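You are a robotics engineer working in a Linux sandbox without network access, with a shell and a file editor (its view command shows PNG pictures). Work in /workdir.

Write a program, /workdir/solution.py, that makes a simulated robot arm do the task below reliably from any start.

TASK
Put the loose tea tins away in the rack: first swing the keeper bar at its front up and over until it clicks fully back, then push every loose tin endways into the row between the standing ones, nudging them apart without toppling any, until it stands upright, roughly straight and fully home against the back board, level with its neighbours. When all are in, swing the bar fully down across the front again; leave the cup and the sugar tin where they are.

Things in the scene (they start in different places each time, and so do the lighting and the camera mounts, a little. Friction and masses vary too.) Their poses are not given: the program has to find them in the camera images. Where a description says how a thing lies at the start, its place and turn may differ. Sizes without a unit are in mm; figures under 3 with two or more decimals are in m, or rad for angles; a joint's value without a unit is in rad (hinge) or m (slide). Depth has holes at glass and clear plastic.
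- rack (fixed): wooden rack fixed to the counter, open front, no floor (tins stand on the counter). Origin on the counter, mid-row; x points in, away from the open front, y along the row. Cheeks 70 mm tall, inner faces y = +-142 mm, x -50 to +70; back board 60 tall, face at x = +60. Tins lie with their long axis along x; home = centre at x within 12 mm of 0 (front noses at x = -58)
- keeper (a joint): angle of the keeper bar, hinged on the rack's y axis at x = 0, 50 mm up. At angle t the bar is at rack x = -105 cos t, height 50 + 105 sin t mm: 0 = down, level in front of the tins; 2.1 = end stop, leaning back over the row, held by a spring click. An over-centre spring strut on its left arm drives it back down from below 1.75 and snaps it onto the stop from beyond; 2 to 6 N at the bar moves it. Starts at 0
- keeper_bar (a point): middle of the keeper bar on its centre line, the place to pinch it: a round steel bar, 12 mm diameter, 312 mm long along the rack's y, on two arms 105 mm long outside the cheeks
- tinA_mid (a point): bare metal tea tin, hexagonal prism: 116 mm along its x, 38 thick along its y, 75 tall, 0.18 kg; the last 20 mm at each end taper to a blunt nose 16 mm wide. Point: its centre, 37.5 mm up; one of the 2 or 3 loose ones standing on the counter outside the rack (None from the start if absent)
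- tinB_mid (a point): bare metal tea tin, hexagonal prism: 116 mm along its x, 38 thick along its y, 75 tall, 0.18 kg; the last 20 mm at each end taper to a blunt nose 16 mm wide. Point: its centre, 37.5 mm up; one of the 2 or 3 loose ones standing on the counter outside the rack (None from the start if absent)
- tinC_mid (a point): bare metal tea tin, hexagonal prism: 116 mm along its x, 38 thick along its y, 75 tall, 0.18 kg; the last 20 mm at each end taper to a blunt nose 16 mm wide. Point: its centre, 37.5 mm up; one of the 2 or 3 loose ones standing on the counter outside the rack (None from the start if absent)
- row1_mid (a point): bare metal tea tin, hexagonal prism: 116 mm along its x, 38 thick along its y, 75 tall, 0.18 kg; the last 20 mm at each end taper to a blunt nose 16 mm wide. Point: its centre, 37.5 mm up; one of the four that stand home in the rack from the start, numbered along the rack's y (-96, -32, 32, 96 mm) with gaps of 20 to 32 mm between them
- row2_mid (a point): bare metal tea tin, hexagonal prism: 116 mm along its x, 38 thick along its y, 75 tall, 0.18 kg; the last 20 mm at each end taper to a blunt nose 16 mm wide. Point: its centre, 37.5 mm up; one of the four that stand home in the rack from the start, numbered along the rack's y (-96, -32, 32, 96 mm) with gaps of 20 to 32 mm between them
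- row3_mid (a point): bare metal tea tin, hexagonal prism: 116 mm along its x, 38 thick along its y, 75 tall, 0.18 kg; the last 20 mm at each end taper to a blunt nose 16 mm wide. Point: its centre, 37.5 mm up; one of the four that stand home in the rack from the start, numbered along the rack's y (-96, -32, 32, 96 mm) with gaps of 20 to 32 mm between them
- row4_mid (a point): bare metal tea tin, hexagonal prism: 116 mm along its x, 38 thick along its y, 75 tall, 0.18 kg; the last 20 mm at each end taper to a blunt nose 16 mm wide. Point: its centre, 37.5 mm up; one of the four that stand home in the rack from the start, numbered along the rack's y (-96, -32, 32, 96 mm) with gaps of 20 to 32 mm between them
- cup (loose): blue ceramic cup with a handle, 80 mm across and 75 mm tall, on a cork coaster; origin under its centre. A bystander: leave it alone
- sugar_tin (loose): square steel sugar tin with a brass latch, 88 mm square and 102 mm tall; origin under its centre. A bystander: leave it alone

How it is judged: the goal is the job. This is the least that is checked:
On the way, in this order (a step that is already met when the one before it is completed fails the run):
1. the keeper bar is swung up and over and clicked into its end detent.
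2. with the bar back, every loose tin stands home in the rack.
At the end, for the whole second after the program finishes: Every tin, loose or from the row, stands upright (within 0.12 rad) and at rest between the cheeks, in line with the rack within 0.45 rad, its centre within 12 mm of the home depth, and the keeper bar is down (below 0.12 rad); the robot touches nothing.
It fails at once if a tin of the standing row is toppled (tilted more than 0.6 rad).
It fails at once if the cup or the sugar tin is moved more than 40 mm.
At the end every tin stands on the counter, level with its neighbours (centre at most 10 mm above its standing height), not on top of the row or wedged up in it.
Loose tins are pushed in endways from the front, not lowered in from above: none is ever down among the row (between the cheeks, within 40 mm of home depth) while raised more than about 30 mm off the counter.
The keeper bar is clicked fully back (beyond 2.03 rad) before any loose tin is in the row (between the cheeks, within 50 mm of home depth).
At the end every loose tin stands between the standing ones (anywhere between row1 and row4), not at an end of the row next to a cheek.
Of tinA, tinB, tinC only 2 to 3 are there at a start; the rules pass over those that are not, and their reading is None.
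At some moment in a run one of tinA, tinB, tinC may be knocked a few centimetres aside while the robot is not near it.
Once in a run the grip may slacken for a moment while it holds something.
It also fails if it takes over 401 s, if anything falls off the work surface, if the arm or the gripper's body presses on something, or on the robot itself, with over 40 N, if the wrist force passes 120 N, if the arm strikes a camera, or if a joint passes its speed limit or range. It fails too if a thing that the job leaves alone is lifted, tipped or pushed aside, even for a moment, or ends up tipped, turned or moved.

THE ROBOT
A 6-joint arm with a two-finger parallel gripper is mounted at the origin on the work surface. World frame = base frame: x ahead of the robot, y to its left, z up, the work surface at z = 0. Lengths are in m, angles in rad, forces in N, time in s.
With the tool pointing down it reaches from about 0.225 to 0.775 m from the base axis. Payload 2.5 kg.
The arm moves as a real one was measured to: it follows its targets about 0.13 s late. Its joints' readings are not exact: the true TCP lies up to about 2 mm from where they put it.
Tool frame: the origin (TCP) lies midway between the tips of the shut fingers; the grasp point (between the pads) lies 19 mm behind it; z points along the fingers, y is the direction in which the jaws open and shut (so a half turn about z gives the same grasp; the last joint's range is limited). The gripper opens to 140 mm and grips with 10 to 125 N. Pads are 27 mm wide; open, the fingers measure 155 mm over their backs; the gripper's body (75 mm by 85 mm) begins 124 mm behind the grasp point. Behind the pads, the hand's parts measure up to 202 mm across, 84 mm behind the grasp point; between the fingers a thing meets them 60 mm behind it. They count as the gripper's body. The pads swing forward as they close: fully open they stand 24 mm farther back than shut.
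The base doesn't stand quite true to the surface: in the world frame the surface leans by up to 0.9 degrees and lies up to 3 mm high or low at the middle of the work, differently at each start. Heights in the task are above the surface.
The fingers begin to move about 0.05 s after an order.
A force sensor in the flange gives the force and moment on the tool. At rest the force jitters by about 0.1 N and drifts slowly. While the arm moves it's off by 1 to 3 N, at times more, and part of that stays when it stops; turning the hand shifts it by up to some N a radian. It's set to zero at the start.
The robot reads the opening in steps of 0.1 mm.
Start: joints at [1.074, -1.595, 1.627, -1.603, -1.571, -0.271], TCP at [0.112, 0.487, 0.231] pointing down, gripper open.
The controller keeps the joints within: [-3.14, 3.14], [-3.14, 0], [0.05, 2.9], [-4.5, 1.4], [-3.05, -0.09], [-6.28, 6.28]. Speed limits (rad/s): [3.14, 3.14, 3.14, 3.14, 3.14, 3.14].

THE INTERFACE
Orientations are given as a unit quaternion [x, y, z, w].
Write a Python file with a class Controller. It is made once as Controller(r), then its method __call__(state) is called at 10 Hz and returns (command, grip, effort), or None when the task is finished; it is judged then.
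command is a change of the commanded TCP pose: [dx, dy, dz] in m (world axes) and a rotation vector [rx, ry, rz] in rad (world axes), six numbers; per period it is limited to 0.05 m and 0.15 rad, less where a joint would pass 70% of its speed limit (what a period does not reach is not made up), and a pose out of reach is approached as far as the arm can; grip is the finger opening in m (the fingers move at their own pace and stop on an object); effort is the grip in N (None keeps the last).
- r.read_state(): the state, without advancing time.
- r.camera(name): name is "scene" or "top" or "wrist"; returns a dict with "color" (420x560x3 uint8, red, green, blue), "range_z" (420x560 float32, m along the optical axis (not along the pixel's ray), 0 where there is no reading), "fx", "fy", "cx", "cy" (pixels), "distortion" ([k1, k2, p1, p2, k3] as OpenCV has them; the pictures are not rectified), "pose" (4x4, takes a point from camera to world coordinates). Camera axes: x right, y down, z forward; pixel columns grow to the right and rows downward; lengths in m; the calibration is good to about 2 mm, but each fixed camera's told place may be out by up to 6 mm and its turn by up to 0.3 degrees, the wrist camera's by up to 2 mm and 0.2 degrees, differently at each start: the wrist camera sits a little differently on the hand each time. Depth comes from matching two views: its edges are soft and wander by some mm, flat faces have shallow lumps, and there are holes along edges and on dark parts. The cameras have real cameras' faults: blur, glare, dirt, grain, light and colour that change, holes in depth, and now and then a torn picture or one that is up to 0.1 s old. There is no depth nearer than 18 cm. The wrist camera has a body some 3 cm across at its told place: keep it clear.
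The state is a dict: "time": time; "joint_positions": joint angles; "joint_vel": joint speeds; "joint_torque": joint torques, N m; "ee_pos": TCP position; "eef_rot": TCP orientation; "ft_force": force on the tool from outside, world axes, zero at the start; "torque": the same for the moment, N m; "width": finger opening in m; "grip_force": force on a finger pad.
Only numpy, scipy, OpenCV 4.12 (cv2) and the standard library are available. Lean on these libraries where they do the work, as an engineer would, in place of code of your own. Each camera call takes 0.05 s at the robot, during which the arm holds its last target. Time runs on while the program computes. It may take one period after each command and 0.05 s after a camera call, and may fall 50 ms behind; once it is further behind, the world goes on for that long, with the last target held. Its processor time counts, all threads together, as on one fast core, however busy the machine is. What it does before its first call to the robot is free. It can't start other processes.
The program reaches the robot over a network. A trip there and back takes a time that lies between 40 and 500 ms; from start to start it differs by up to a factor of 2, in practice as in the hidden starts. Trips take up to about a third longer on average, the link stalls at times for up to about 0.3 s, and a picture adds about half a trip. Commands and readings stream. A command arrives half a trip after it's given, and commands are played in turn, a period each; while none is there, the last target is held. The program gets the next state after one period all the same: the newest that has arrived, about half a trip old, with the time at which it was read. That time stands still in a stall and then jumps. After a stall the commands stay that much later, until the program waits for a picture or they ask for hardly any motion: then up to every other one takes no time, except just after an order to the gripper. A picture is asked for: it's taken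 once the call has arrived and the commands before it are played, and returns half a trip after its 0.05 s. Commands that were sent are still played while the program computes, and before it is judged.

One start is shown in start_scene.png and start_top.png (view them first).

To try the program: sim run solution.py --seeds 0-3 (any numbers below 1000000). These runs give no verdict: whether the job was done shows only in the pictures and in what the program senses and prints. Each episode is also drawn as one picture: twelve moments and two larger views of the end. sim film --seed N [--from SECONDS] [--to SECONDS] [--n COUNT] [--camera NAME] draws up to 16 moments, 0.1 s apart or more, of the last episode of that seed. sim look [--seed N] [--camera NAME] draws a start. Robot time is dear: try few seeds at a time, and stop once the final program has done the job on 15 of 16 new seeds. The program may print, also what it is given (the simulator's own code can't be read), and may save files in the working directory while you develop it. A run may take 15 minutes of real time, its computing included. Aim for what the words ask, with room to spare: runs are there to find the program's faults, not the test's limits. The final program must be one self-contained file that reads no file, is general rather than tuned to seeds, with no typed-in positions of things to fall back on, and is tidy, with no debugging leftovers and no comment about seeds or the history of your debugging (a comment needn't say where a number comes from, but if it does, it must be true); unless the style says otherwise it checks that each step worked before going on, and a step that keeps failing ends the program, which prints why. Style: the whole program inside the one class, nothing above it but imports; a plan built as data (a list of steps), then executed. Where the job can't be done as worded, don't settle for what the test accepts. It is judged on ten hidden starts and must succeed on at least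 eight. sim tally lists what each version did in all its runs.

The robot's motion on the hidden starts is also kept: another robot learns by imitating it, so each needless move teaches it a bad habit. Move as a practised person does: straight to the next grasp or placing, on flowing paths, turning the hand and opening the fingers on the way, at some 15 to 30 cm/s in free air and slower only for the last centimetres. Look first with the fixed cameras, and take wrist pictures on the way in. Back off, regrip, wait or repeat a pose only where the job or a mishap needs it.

View /workdir/start_scene.png

View /workdir/start_top.png

```bash
cd /workdir; ls -la; sim --help; sim run --help; sim film --help; sim look --help; nproc; python3 -V; python3 -c "import matplotlib"
```

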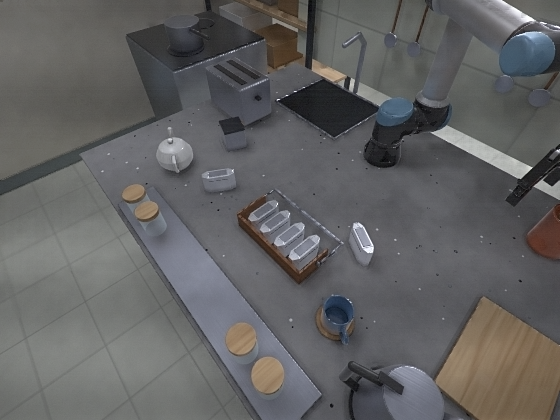

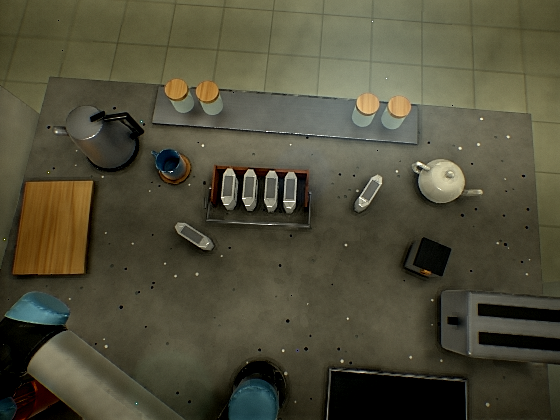

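```text
total 624
drwxr-xr-x  3 agent agent   4096 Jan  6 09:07 .
drwxr-xr-x 23 root  root    4096 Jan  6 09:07 ..
drwxr-xr-x  2 agent agent   4096 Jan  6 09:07 pics
-rw-r--r--  1 agent agent 304174 Jan  1  1970 start_scene.png
-rw-r--r--  1 agent agent 317304 Jan  1  1970 start_top.png
usage: sim [-h] {run,look,film,tally} ...

positional arguments:
  {run,look,film,tally}

options:
  -h, --help            show this help message and exit
usage: sim run [-h] [--seeds SEEDS] [--film] program

positional arguments:
  program

options:
  -h, --help     show this help message and exit
  --seeds SEEDS
  --film
usage: sim film [-h] [--seed SEED] [--from START] [--to STOP] [--n N]
                [--camera CAMERA]

options:
  -h, --help       show this help message and exit
  --seed SEED
  --from START
  --to STOP
  --n N
  --camera CAMERA
usage: sim look [-h] [--seed SEED] [--camera CAMERA]

options:
  -h, --help       show this help message and exit
  --seed SEED
  --camera CAMERA
4
Python 3.13.15
Traceback (most recent call last):
  File "<string>", line 1, in <module>
    import matplotlib
ModuleNotFoundError: No module named 'matplotlib'
```

```bash
cd /workdir; mkdir -p data; cat > cap.py <<'E'
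import numpy as np, pickle, time, os
class Controller:
    def __init__(s,r):
        s.r=r; s.n=0
    def __call__(s,st):
        d={'st':st}
        for c in ('top','scene','wrist'):
            d[c]=[s.r.camera(c) for _ in range(2 if c!='wrist' else 1)]
            print(c,s.r.read_state()['time'])
        print(st)
        pickle.dump(d,open('/workdir/data/cap_%d.pkl'%(time.time_ns()),'wb'))
        return None
E
time sim run cap.py --seeds 0-7; ls data pics
```

```text
seed 0: ran (2.64 s)
  peaks (forces smoothed over 0.04 s; joint_speed as a share of its limit): {'wrist_N': 0.02, 'joint_speed': 0.0}
  printed:
    top 0.4583
    scene 0.9583
    wrist 1.275
    {'time': 0.0, 'joint_positions': array([ 1.073688, -1.5945  ,  1.627212, -1.6035  , -1.5708  , -0.27132 ]), 'joint_vel': array([ 7.30693409e-04, -4.39527824e-04, -1.46897354e-03, -6.02220522e-04,
           -1.33419894e-03, -8.71929155e-05]), 'joint_torque': array([ 3.73801221e-02, -2.29042327e+01, -2.36770313e+01, -2.64342553e+00,
           -1.41391373e-02,  1.06586728e-02]), 'ee_pos': array([0.11194251, 0.48731223, 0.23119296]), 'eef_rot': array([ 7.82264261e-01,  6.22946728e-01, -3.11561158e-06,  3.31661751e-06]), 'ft_force': array([0., 0., 0.]), 'torque': array([-3.89479293e-05, -5.48009808e-04,  3.31496832e-04]), 'grip_force': 0.0, 'width': 0.14006}
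seed 1: ran (2.88 s)
  peaks (forces smoothed over 0.04 s; joint_speed as a share of its limit): {'wrist_N': 0.01, 'joint_speed': 0.0}
  printed:
    top 0.5417
    scene 1.1917
    wrist 1.4667
    {'time': 0.0, 'joint_positions': array([ 1.0737  , -1.5945  ,  1.6272  , -1.603512, -1.5708  , -0.271296]), 'joint_vel': array([-8.87905470e-05,  3.60140272e-04, -1.09055701e-03,  1.51248068e-04,
            1.58949231e-03,  8.95847380e-04]), 'joint_torque': array([-3.28863769e-01, -2.23418852e+01, -2.36992724e+01, -2.66622299e+00,
            3.15885793e-03,  2.47703263e-02]), 'ee_pos': array([0.11194067, 0.48732096, 0.23120006]), 'eef_rot': array([ 7.82267999e-01,  6.22942034e-01,  7.93155509e-06, -1.36962852e-06]), 'ft_force': array([0., 0., 0.]), 'torque': array([0.00635175, 0.00423425, 0.00239341]), 'grip_force': 0.0, 'width': 0.14006}
seed 2: ran (3.02 s)
  peaks (forces smoothed over 0.04 s; joint_speed as a share of its limit): {'wrist_N': 0.03, 'joint_speed': 0.0}
  printed:
    top 0.6
    scene 1.3083
    wrist 1.625
    {'time': 0.0, 'joint_positions': array([ 1.073712, -1.5945  ,  1.627212, -1.6035  , -1.570812, -0.271284]), 'joint_vel': array([-7.43873636e-04, -5.68999235e-04,  8.41674269e-04,  7.45310498e-06,
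            7.77675005e-04, -8.43939236e-04]), 'joint_torque': array([ 1.24193853e-01, -2.31000295e+01, -2.36695796e+01, -2.63787603e+00,
           -8.83462292e-03, -1.91452808e-02]), 'ee_pos': array([0.11193444, 0.48731295, 0.23119296]), 'eef_rot': array([ 7.82267999e-01,  6.22942034e-01, -7.72294742e-07,  8.84023635e-06]), 'ft_force': array([0., 0., 0.]), 'torque': array([-9.75064967e-05,  9.22769820e-04,  6.95854679e-04]), 'grip_force': 0.0, 'width': 0.14006}
seed 3: ran (2.94 s)
  peaks (forces smoothed over 0.04 s; joint_speed as a share of its limit): {'wrist_N': 0.02, 'joint_speed': 0.0}
  printed:
    top 0.5833
    scene 1.2333
    wrist 1.5583
    {'time': 0.0, 'joint_positions': array([ 1.0737  , -1.5945  ,  1.6272  , -1.6035  , -1.570788, -0.271296]), 'joint_vel': array([-0.00041118,  0.00067317,  0.00016872,  0.00085149, -0.0001811 ,
           -0.00098859]), 'joint_torque': array([ 4.20218175e-01, -2.31593737e+01, -2.36724993e+01, -2.60657997e+00,
            2.99436139e-02, -3.80217031e-03]), 'ee_pos': array([0.11193507, 0.4873193 , 0.23119886]), 'eef_rot': array([ 7.82267999e-01,  6.22942034e-01,  6.48505503e-08, -4.55003095e-06]), 'ft_force': array([0., 0., 0.]), 'torque': array([-0.00500038,  0.0007832 ,  0.00381191]), 'grip_force': 0.0, 'width': 0.14006}
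seed 4: ran (2.8 s)
  peaks (forces smoothed over 0.04 s; joint_speed as a share of its limit): {'wrist_N': 0.02, 'joint_speed': 0.0}
  printed:
    top 0.5
    scene 1.0833
    wrist 1.4167
    {'time': 0.0, 'joint_positions': array([ 1.0737  , -1.5945  ,  1.6272  , -1.603488, -1.5708  , -0.271296]), 'joint_vel': array([ 0.00027117,  0.00024607, -0.00035161, -0.00061269, -0.00107469,
            0.0004984 ]), 'joint_torque': array([-2.45174487e-01, -2.23922929e+01, -2.37197948e+01, -2.66004668e+00,
           -3.96616966e-02, -1.44669080e-02]), 'ee_pos': array([0.11193673, 0.48731371, 0.23119766]), 'eef_rot': array([ 7.82267999e-01,  6.22942034e-01, -3.11555188e-06,  3.31667359e-06]), 'ft_force': array([0., 0., 0.]), 'torque': array([ 0.00088703, -0.00165904,  0.00776348]), 'grip_force': 0.0, 'width': 0.14006}
seed 5: ran (3.33 s)
  peaks (forces smoothed over 0.04 s; joint_speed as a share of its limit): {'wrist_N': 0.02, 'joint_speed': 0.0}
  printed:
    top 0.7833
    scene 1.5167
    wrist 1.9167
    {'time': 0.0, 'joint_positions': array([ 1.0737  , -1.5945  ,  1.6272  , -1.603512, -1.570788, -0.271308]), 'joint_vel': array([-0.00024833,  0.00128865, -0.00034341, -0.00145609,  0.00039538,
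            0.00046345]), 'joint_torque': array([ 5.02587308e-02, -2.32030403e+01, -2.36998540e+01, -2.61356202e+00,
           -4.68121566e-02,  1.24071931e-02]), 'ee_pos': array([0.11193704, 0.48732293, 0.23120006]), 'eef_rot': array([ 7.82264261e-01,  6.22946728e-01,  5.58844540e-06, -6.89314848e-06]), 'ft_force': array([0., 0., 0.]), 'torque': array([-0.0074715 , -0.00262781, -0.00063742]), 'grip_force': 0.0, 'width': 0.14006}
seed 6: ran (2.73 s)
  peaks (forces smoothed over 0.04 s; joint_speed as a share of its limit): {'wrist_N': 0.01, 'joint_speed': 0.0}
  printed:
    top 0.4333
    scene 0.95
    wrist 1.3583
    {'time': 0.0, 'joint_positions': array([ 1.073688, -1.594512,  1.6272  , -1.6035  , -1.570812, -0.271284]), 'joint_vel': array([-0.0006154 ,  0.00106818, -0.00058055,  0.00022   , -0.00091434,
            0.00060024]), 'joint_torque': array([-2.87358252e-01, -2.25546317e+01, -2.37054626e+01, -2.62770759e+00,
            1.28652254e-03,  1.18777625e-02]), 'ee_pos': array([0.11194778, 0.4873133 , 0.23120464]), 'eef_rot': array([7.82275474e-01, 6.22932647e-01, 1.02747061e-05, 4.15392497e-06]), 'ft_force': array([0., 0., 0.]), 'torque': array([ 0.00092412, -0.00500005,  0.00344772]), 'grip_force': 0.0, 'width': 0.14006}
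seed 7: ran (3.09 s)
  peaks (forces smoothed over 0.04 s; joint_speed as a share of its limit): {'wrist_N': 0.02, 'joint_speed': 0.0}
  printed:
    top 0.625
    scene 1.275
    wrist 1.6833
    {'time': 0.0, 'joint_positions': array([ 1.0737  , -1.5945  ,  1.6272  , -1.603512, -1.5708  , -0.271308]), 'joint_vel': array([-0.00100111,  0.00037659, -0.00033389, -0.00030438,  0.00066924,
           -0.00093148]), 'joint_torque': array([ 2.47165841e-01, -2.32490299e+01, -2.36819695e+01, -2.56988695e+00,
           -2.33118863e-02, -3.69517970e-02]), 'ee_pos': array([0.11194067, 0.48732096, 0.23120006]), 'eef_rot': array([ 7.82264261e-01,  6.22946728e-01,  7.93156331e-06, -1.36958093e-06]), 'ft_force': array([0., 0., 0.]), 'torque': array([ 0.00589218, -0.00205377, -0.00544027]), 'grip_force': 0.0, 'width': 0.14006}
8 run
data:
cap_1799226695960941608.pkl
cap_1799226695978383534.pkl
cap_1799226696061343098.pkl
cap_1799226696204089080.pkl
cap_1799226702911337835.pkl
cap_1799226702933287468.pkl
cap_1799226702958370185.pkl
cap_1799226703066565516.pkl

pics:

real	0m14.286s
user	0m0.024s
sys	0m0.009s
```

```bash
cd /workdir; cat > v.py <<'E'
import pickle,glob,numpy as np,cv2
np.set_printoptions(precision=4,suppress=True)
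fs=sorted(glob.glob('data/cap_*.pkl'))
D=[pickle.load(open(f,'rb')) for f in fs]
for c in ('top','scene','wrist'):
    for d in D[:2]:
        im=d[c][0]; print(c,{k:v for k,v in im.items() if k not in('color','range_z')})
ims=[d['top'][0]['color'][...,::-1] for d in D]
cv2.imwrite('a.png',np.vstack([np.hstack(ims[i:i+3] if i<6 else ims[6:]+[D[0]['wrist'][0]['color'][...,::-1]]) for i in (0,3,6)]))
def cloud(im):
    K=np.array([[im['fx'],0,im['cx']],[0,im['fy'],im['cy']],[0,0,1]])
    u,v=np.meshgrid(np.arange(560),np.arange(420))
    n=cv2.undistortPoints(np.stack([u,v],-1).reshape(-1,1,2).astype(np.float32),K,np.array(im['distortion'])).reshape(-1,2)
    z=im['range_z'].ravel()
    P=np.c_[n*z[:,None],z]@im['pose'][:3,:3].T+im['pose'][:3,3]
    return P.reshape(420,560,3),z.reshape(420,560)>0
out=[]
for d in D[:2]:
  row=[]
  for c in('top','scene'):
    P,ok=cloud(d[c][0])
    h=cv2.applyColorMap(np.clip((P[...,2]+.02)/.13*255,0,255).astype(np.uint8),cv2.COLORMAP_TURBO);h[~ok]=0
    row.append(cv2.resize(h[100:320,120:440],None,fx=3,fy=3,interpolation=0))
  out.append(np.hstack(row))
cv2.imwrite('b.png',np.vstack(out))
E
python3 v.py
```

View /workdir/a.png

View /workdir/b.png

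```text
top {'fx': 377.475, 'fy': 377.06666666666666, 'cx': 287.94083333333333, 'cy': 210.02499999999998, 'distortion': array([-0.0546,  0.0641,  0.0003, -0.    , -0.0207]), 'pose': array([[-0.1015, -0.9703,  0.2197,  0.2738],
       [-0.9948,  0.1007, -0.0145, -0.0316],
       [-0.0081, -0.2201, -0.9755,  1.2019],
       [ 0.    ,  0.    ,  0.    ,  1.    ]])}
top {'fx': 377.475, 'fy': 377.06666666666666, 'cx': 287.94083333333333, 'cy': 210.02499999999998, 'distortion': array([-0.0546,  0.0641,  0.0003, -0.    , -0.0207]), 'pose': array([[ 0.0231, -0.9791,  0.202 ,  0.2721],
       [-0.9997, -0.0207,  0.0144, -0.041 ],
       [-0.0099, -0.2023, -0.9793,  1.1979],
       [ 0.    ,  0.    ,  0.    ,  1.    ]])}
scene {'fx': 305.08333333333337, 'fy': 305.08333333333337, 'cx': 279.7916666666667, 'cy': 209.79166666666666, 'distortion': array([0., 0., 0., 0., 0.]), 'pose': array([[-0.7912,  0.478 , -0.3816,  0.9358],
       [ 0.6115,  0.6063, -0.5084,  0.495 ],
       [-0.0117, -0.6355, -0.772 ,  0.8694],
       [ 0.    ,  0.    ,  0.    ,  1.    ]])}
scene {'fx': 305.08333333333337, 'fy': 305.08333333333337, 'cx': 279.7916666666667, 'cy': 209.79166666666666, 'distortion': array([0., 0., 0., 0., 0.]), 'pose': array([[-0.7904,  0.4848, -0.3745,  0.9244],
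       [ 0.6124,  0.6105, -0.5023,  0.4848],
       [-0.0149, -0.6263, -0.7794,  0.8706],
       [ 0.    ,  0.    ,  0.    ,  1.    ]])}
wrist {'fx': 429.48499999999996, 'fy': 429.48499999999996, 'cx': 276.805, 'cy': 189.98749999999998, 'distortion': array([0., 0., 0., 0., 0.]), 'pose': array([[ 0.9745, -0.218 , -0.0534,  0.1488],
       [-0.2245, -0.9458, -0.2346,  0.5619],
       [ 0.0007,  0.2406, -0.9706,  0.455 ],
       [ 0.    ,  0.    ,  0.    ,  1.    ]])}
wrist {'fx': 429.48499999999996, 'fy': 429.48499999999996, 'cx': 276.805, 'cy': 189.98749999999998, 'distortion': array([0., 0., 0., 0., 0.]), 'pose': array([[ 0.9745, -0.218 , -0.0534,  0.1488],
       [-0.2245, -0.9458, -0.2346,  0.5619],
       [ 0.0007,  0.2406, -0.9706,  0.455 ],
       [ 0.    ,  0.    ,  0.    ,  1.    ]])}
```

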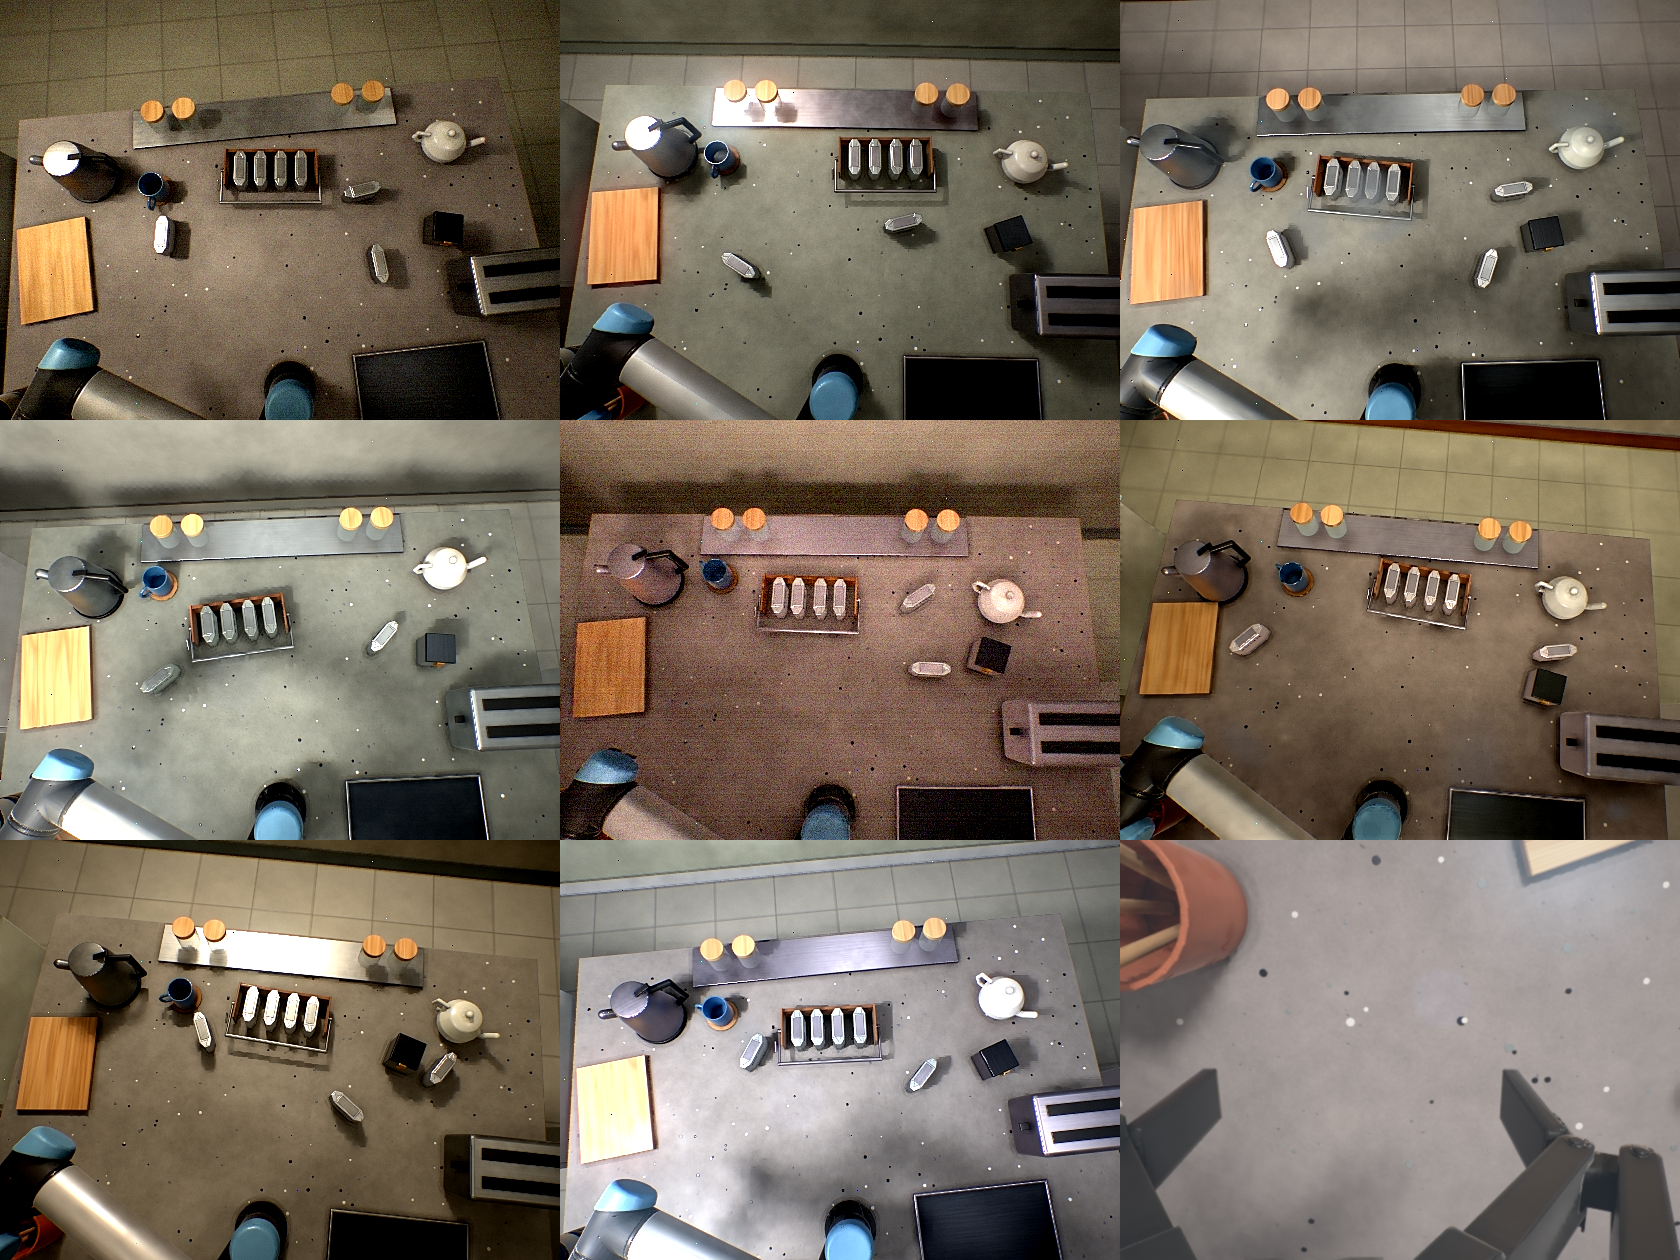

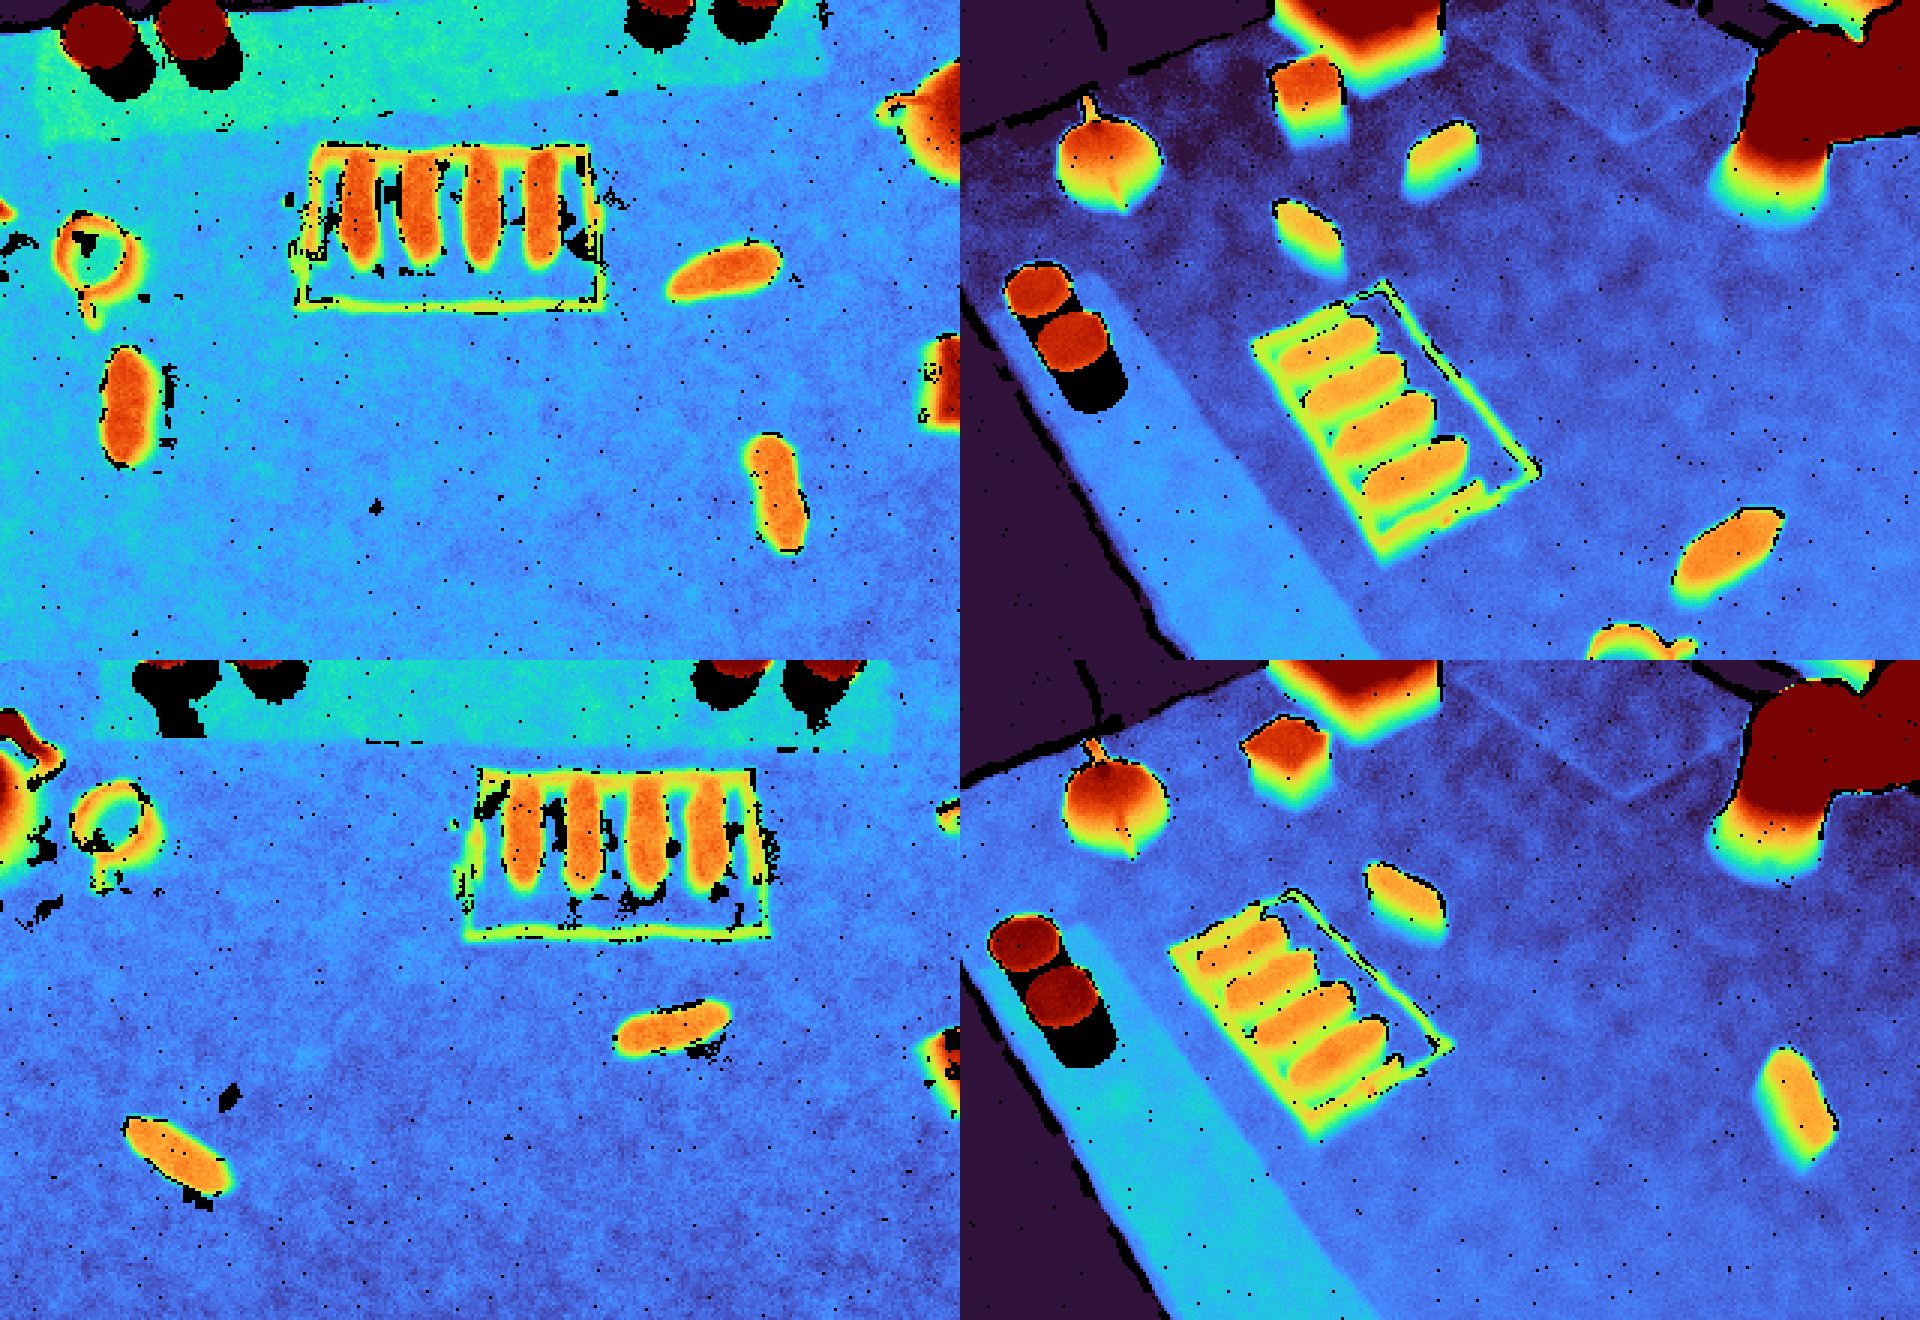

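```bash
cd /workdir; cat > p1.py <<'E'
import pickle,glob,numpy as np,cv2
np.set_printoptions(precision=4,suppress=True,linewidth=150)
fs=sorted(glob.glob('data/cap_*.pkl'))
D=[pickle.load(open(f,'rb')) for f in fs]
def cloud(im):
    K=np.array([[im['fx'],0,im['cx']],[0,im['fy'],im['cy']],[0,0,1]])
    u,v=np.meshgrid(np.arange(560),np.arange(420))
    n=cv2.undistortPoints(np.stack([u,v],-1).reshape(-1,1,2).astype(np.float32),K,np.array(im['distortion'])).reshape(-1,2)
    z=im['range_z'].ravel()
    P=np.c_[n*z[:,None],z]@im['pose'][:3,:3].T+im['pose'][:3,3]
    return P[z>0]
def plane(P):
    Q=P[(np.hypot(P[:,0],P[:,1])<.75)&(P[:,0]>.15)&(abs(P[:,2])<.03)&(abs(P[:,1])<.45)]
    A=np.c_[Q[:,0]-.5,Q[:,1],np.ones(len(Q))];k=np.ones(len(Q),bool)
    for t in(.012,.008,.005,.005):
        c=np.linalg.lstsq(A[k],Q[k,2],rcond=None)[0];k=abs(A@c-Q[:,2])<t
    return c,np.std((A@c-Q[:,2])[k])
out=[]
for d in D:
    for c in('top','scene'):
        for im in d[c][:1]:
            P=cloud(im);pl,s=plane(P);print(c,pl,s)
            P[:,2]-=(P[:,0]-.5)*pl[0]+P[:,1]*pl[1]+pl[2]
            if c=='top':
                P=P[np.argsort(P[:,2])]
                I=np.zeros((400,600,3),np.uint8)
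                col=cv2.applyColorMap(np.clip((P[:,2]+.02)/.15*255,0,255).astype(np.uint8)[:,None],cv2.COLORMAP_TURBO)[:,0]
                i=((.9-P[:,0])/.002).astype(int);j=((.6-P[:,1])/.002).astype(int);k=(i>=0)&(i<399)&(j>=0)&(j<599)
                for a,b in((0,0),(1,0),(0,1),(1,1)): I[i[k]+a,j[k]+b]=col[k]
                I[::50]//=2;I[:,::50]//=2
                out.append(I)
out.append(out[0]*0)
cv2.imwrite('a.png',np.vstack([np.hstack(out[i:i+3]) for i in(0,3,6)]))
E
python3 p1.py; sim look --seed 6 --camera scene; ls pics
```

View /workdir/a.png

```text
top [0.0056 0.0111 0.0077] 0.0024297356755789033
scene [ 0.003   0.0158 -0.0065] 0.0020666543868301584
top [0.014  0.0008 0.0003] 0.0024133573478567834
scene [ 0.0149  0.0027 -0.0044] 0.002032195812078587
top [-0.0002  0.0102  0.0033] 0.002402722937973901
scene [-0.0051  0.0113  0.0077] 0.0020726023711775854
top [-0.0143  0.0045  0.0028] 0.0024181815884619334
scene [-0.0115  0.0019 -0.001 ] 0.0019815804778817664
top [-0.0092 -0.0015  0.002 ] 0.002433065105384655
scene [-0.0082  0.0023 -0.0027] 0.0020330251944652273
top [-0.0114 -0.0029 -0.0027] 0.0024431590498996437
scene [-0.0116 -0.0014  0.0016] 0.0020065911402601276
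top [0.012  0.0115 0.0046] 0.002405285099730886
scene [0.0042 0.0129 0.0015] 0.0020012627097264067
top [-0.0005  0.0132 -0.0019] 0.0024158642825441684
scene [-0.002   0.0111  0.0024] 0.001985798070090556
picture: /workdir/pics/look_1.png
look_1.png
```

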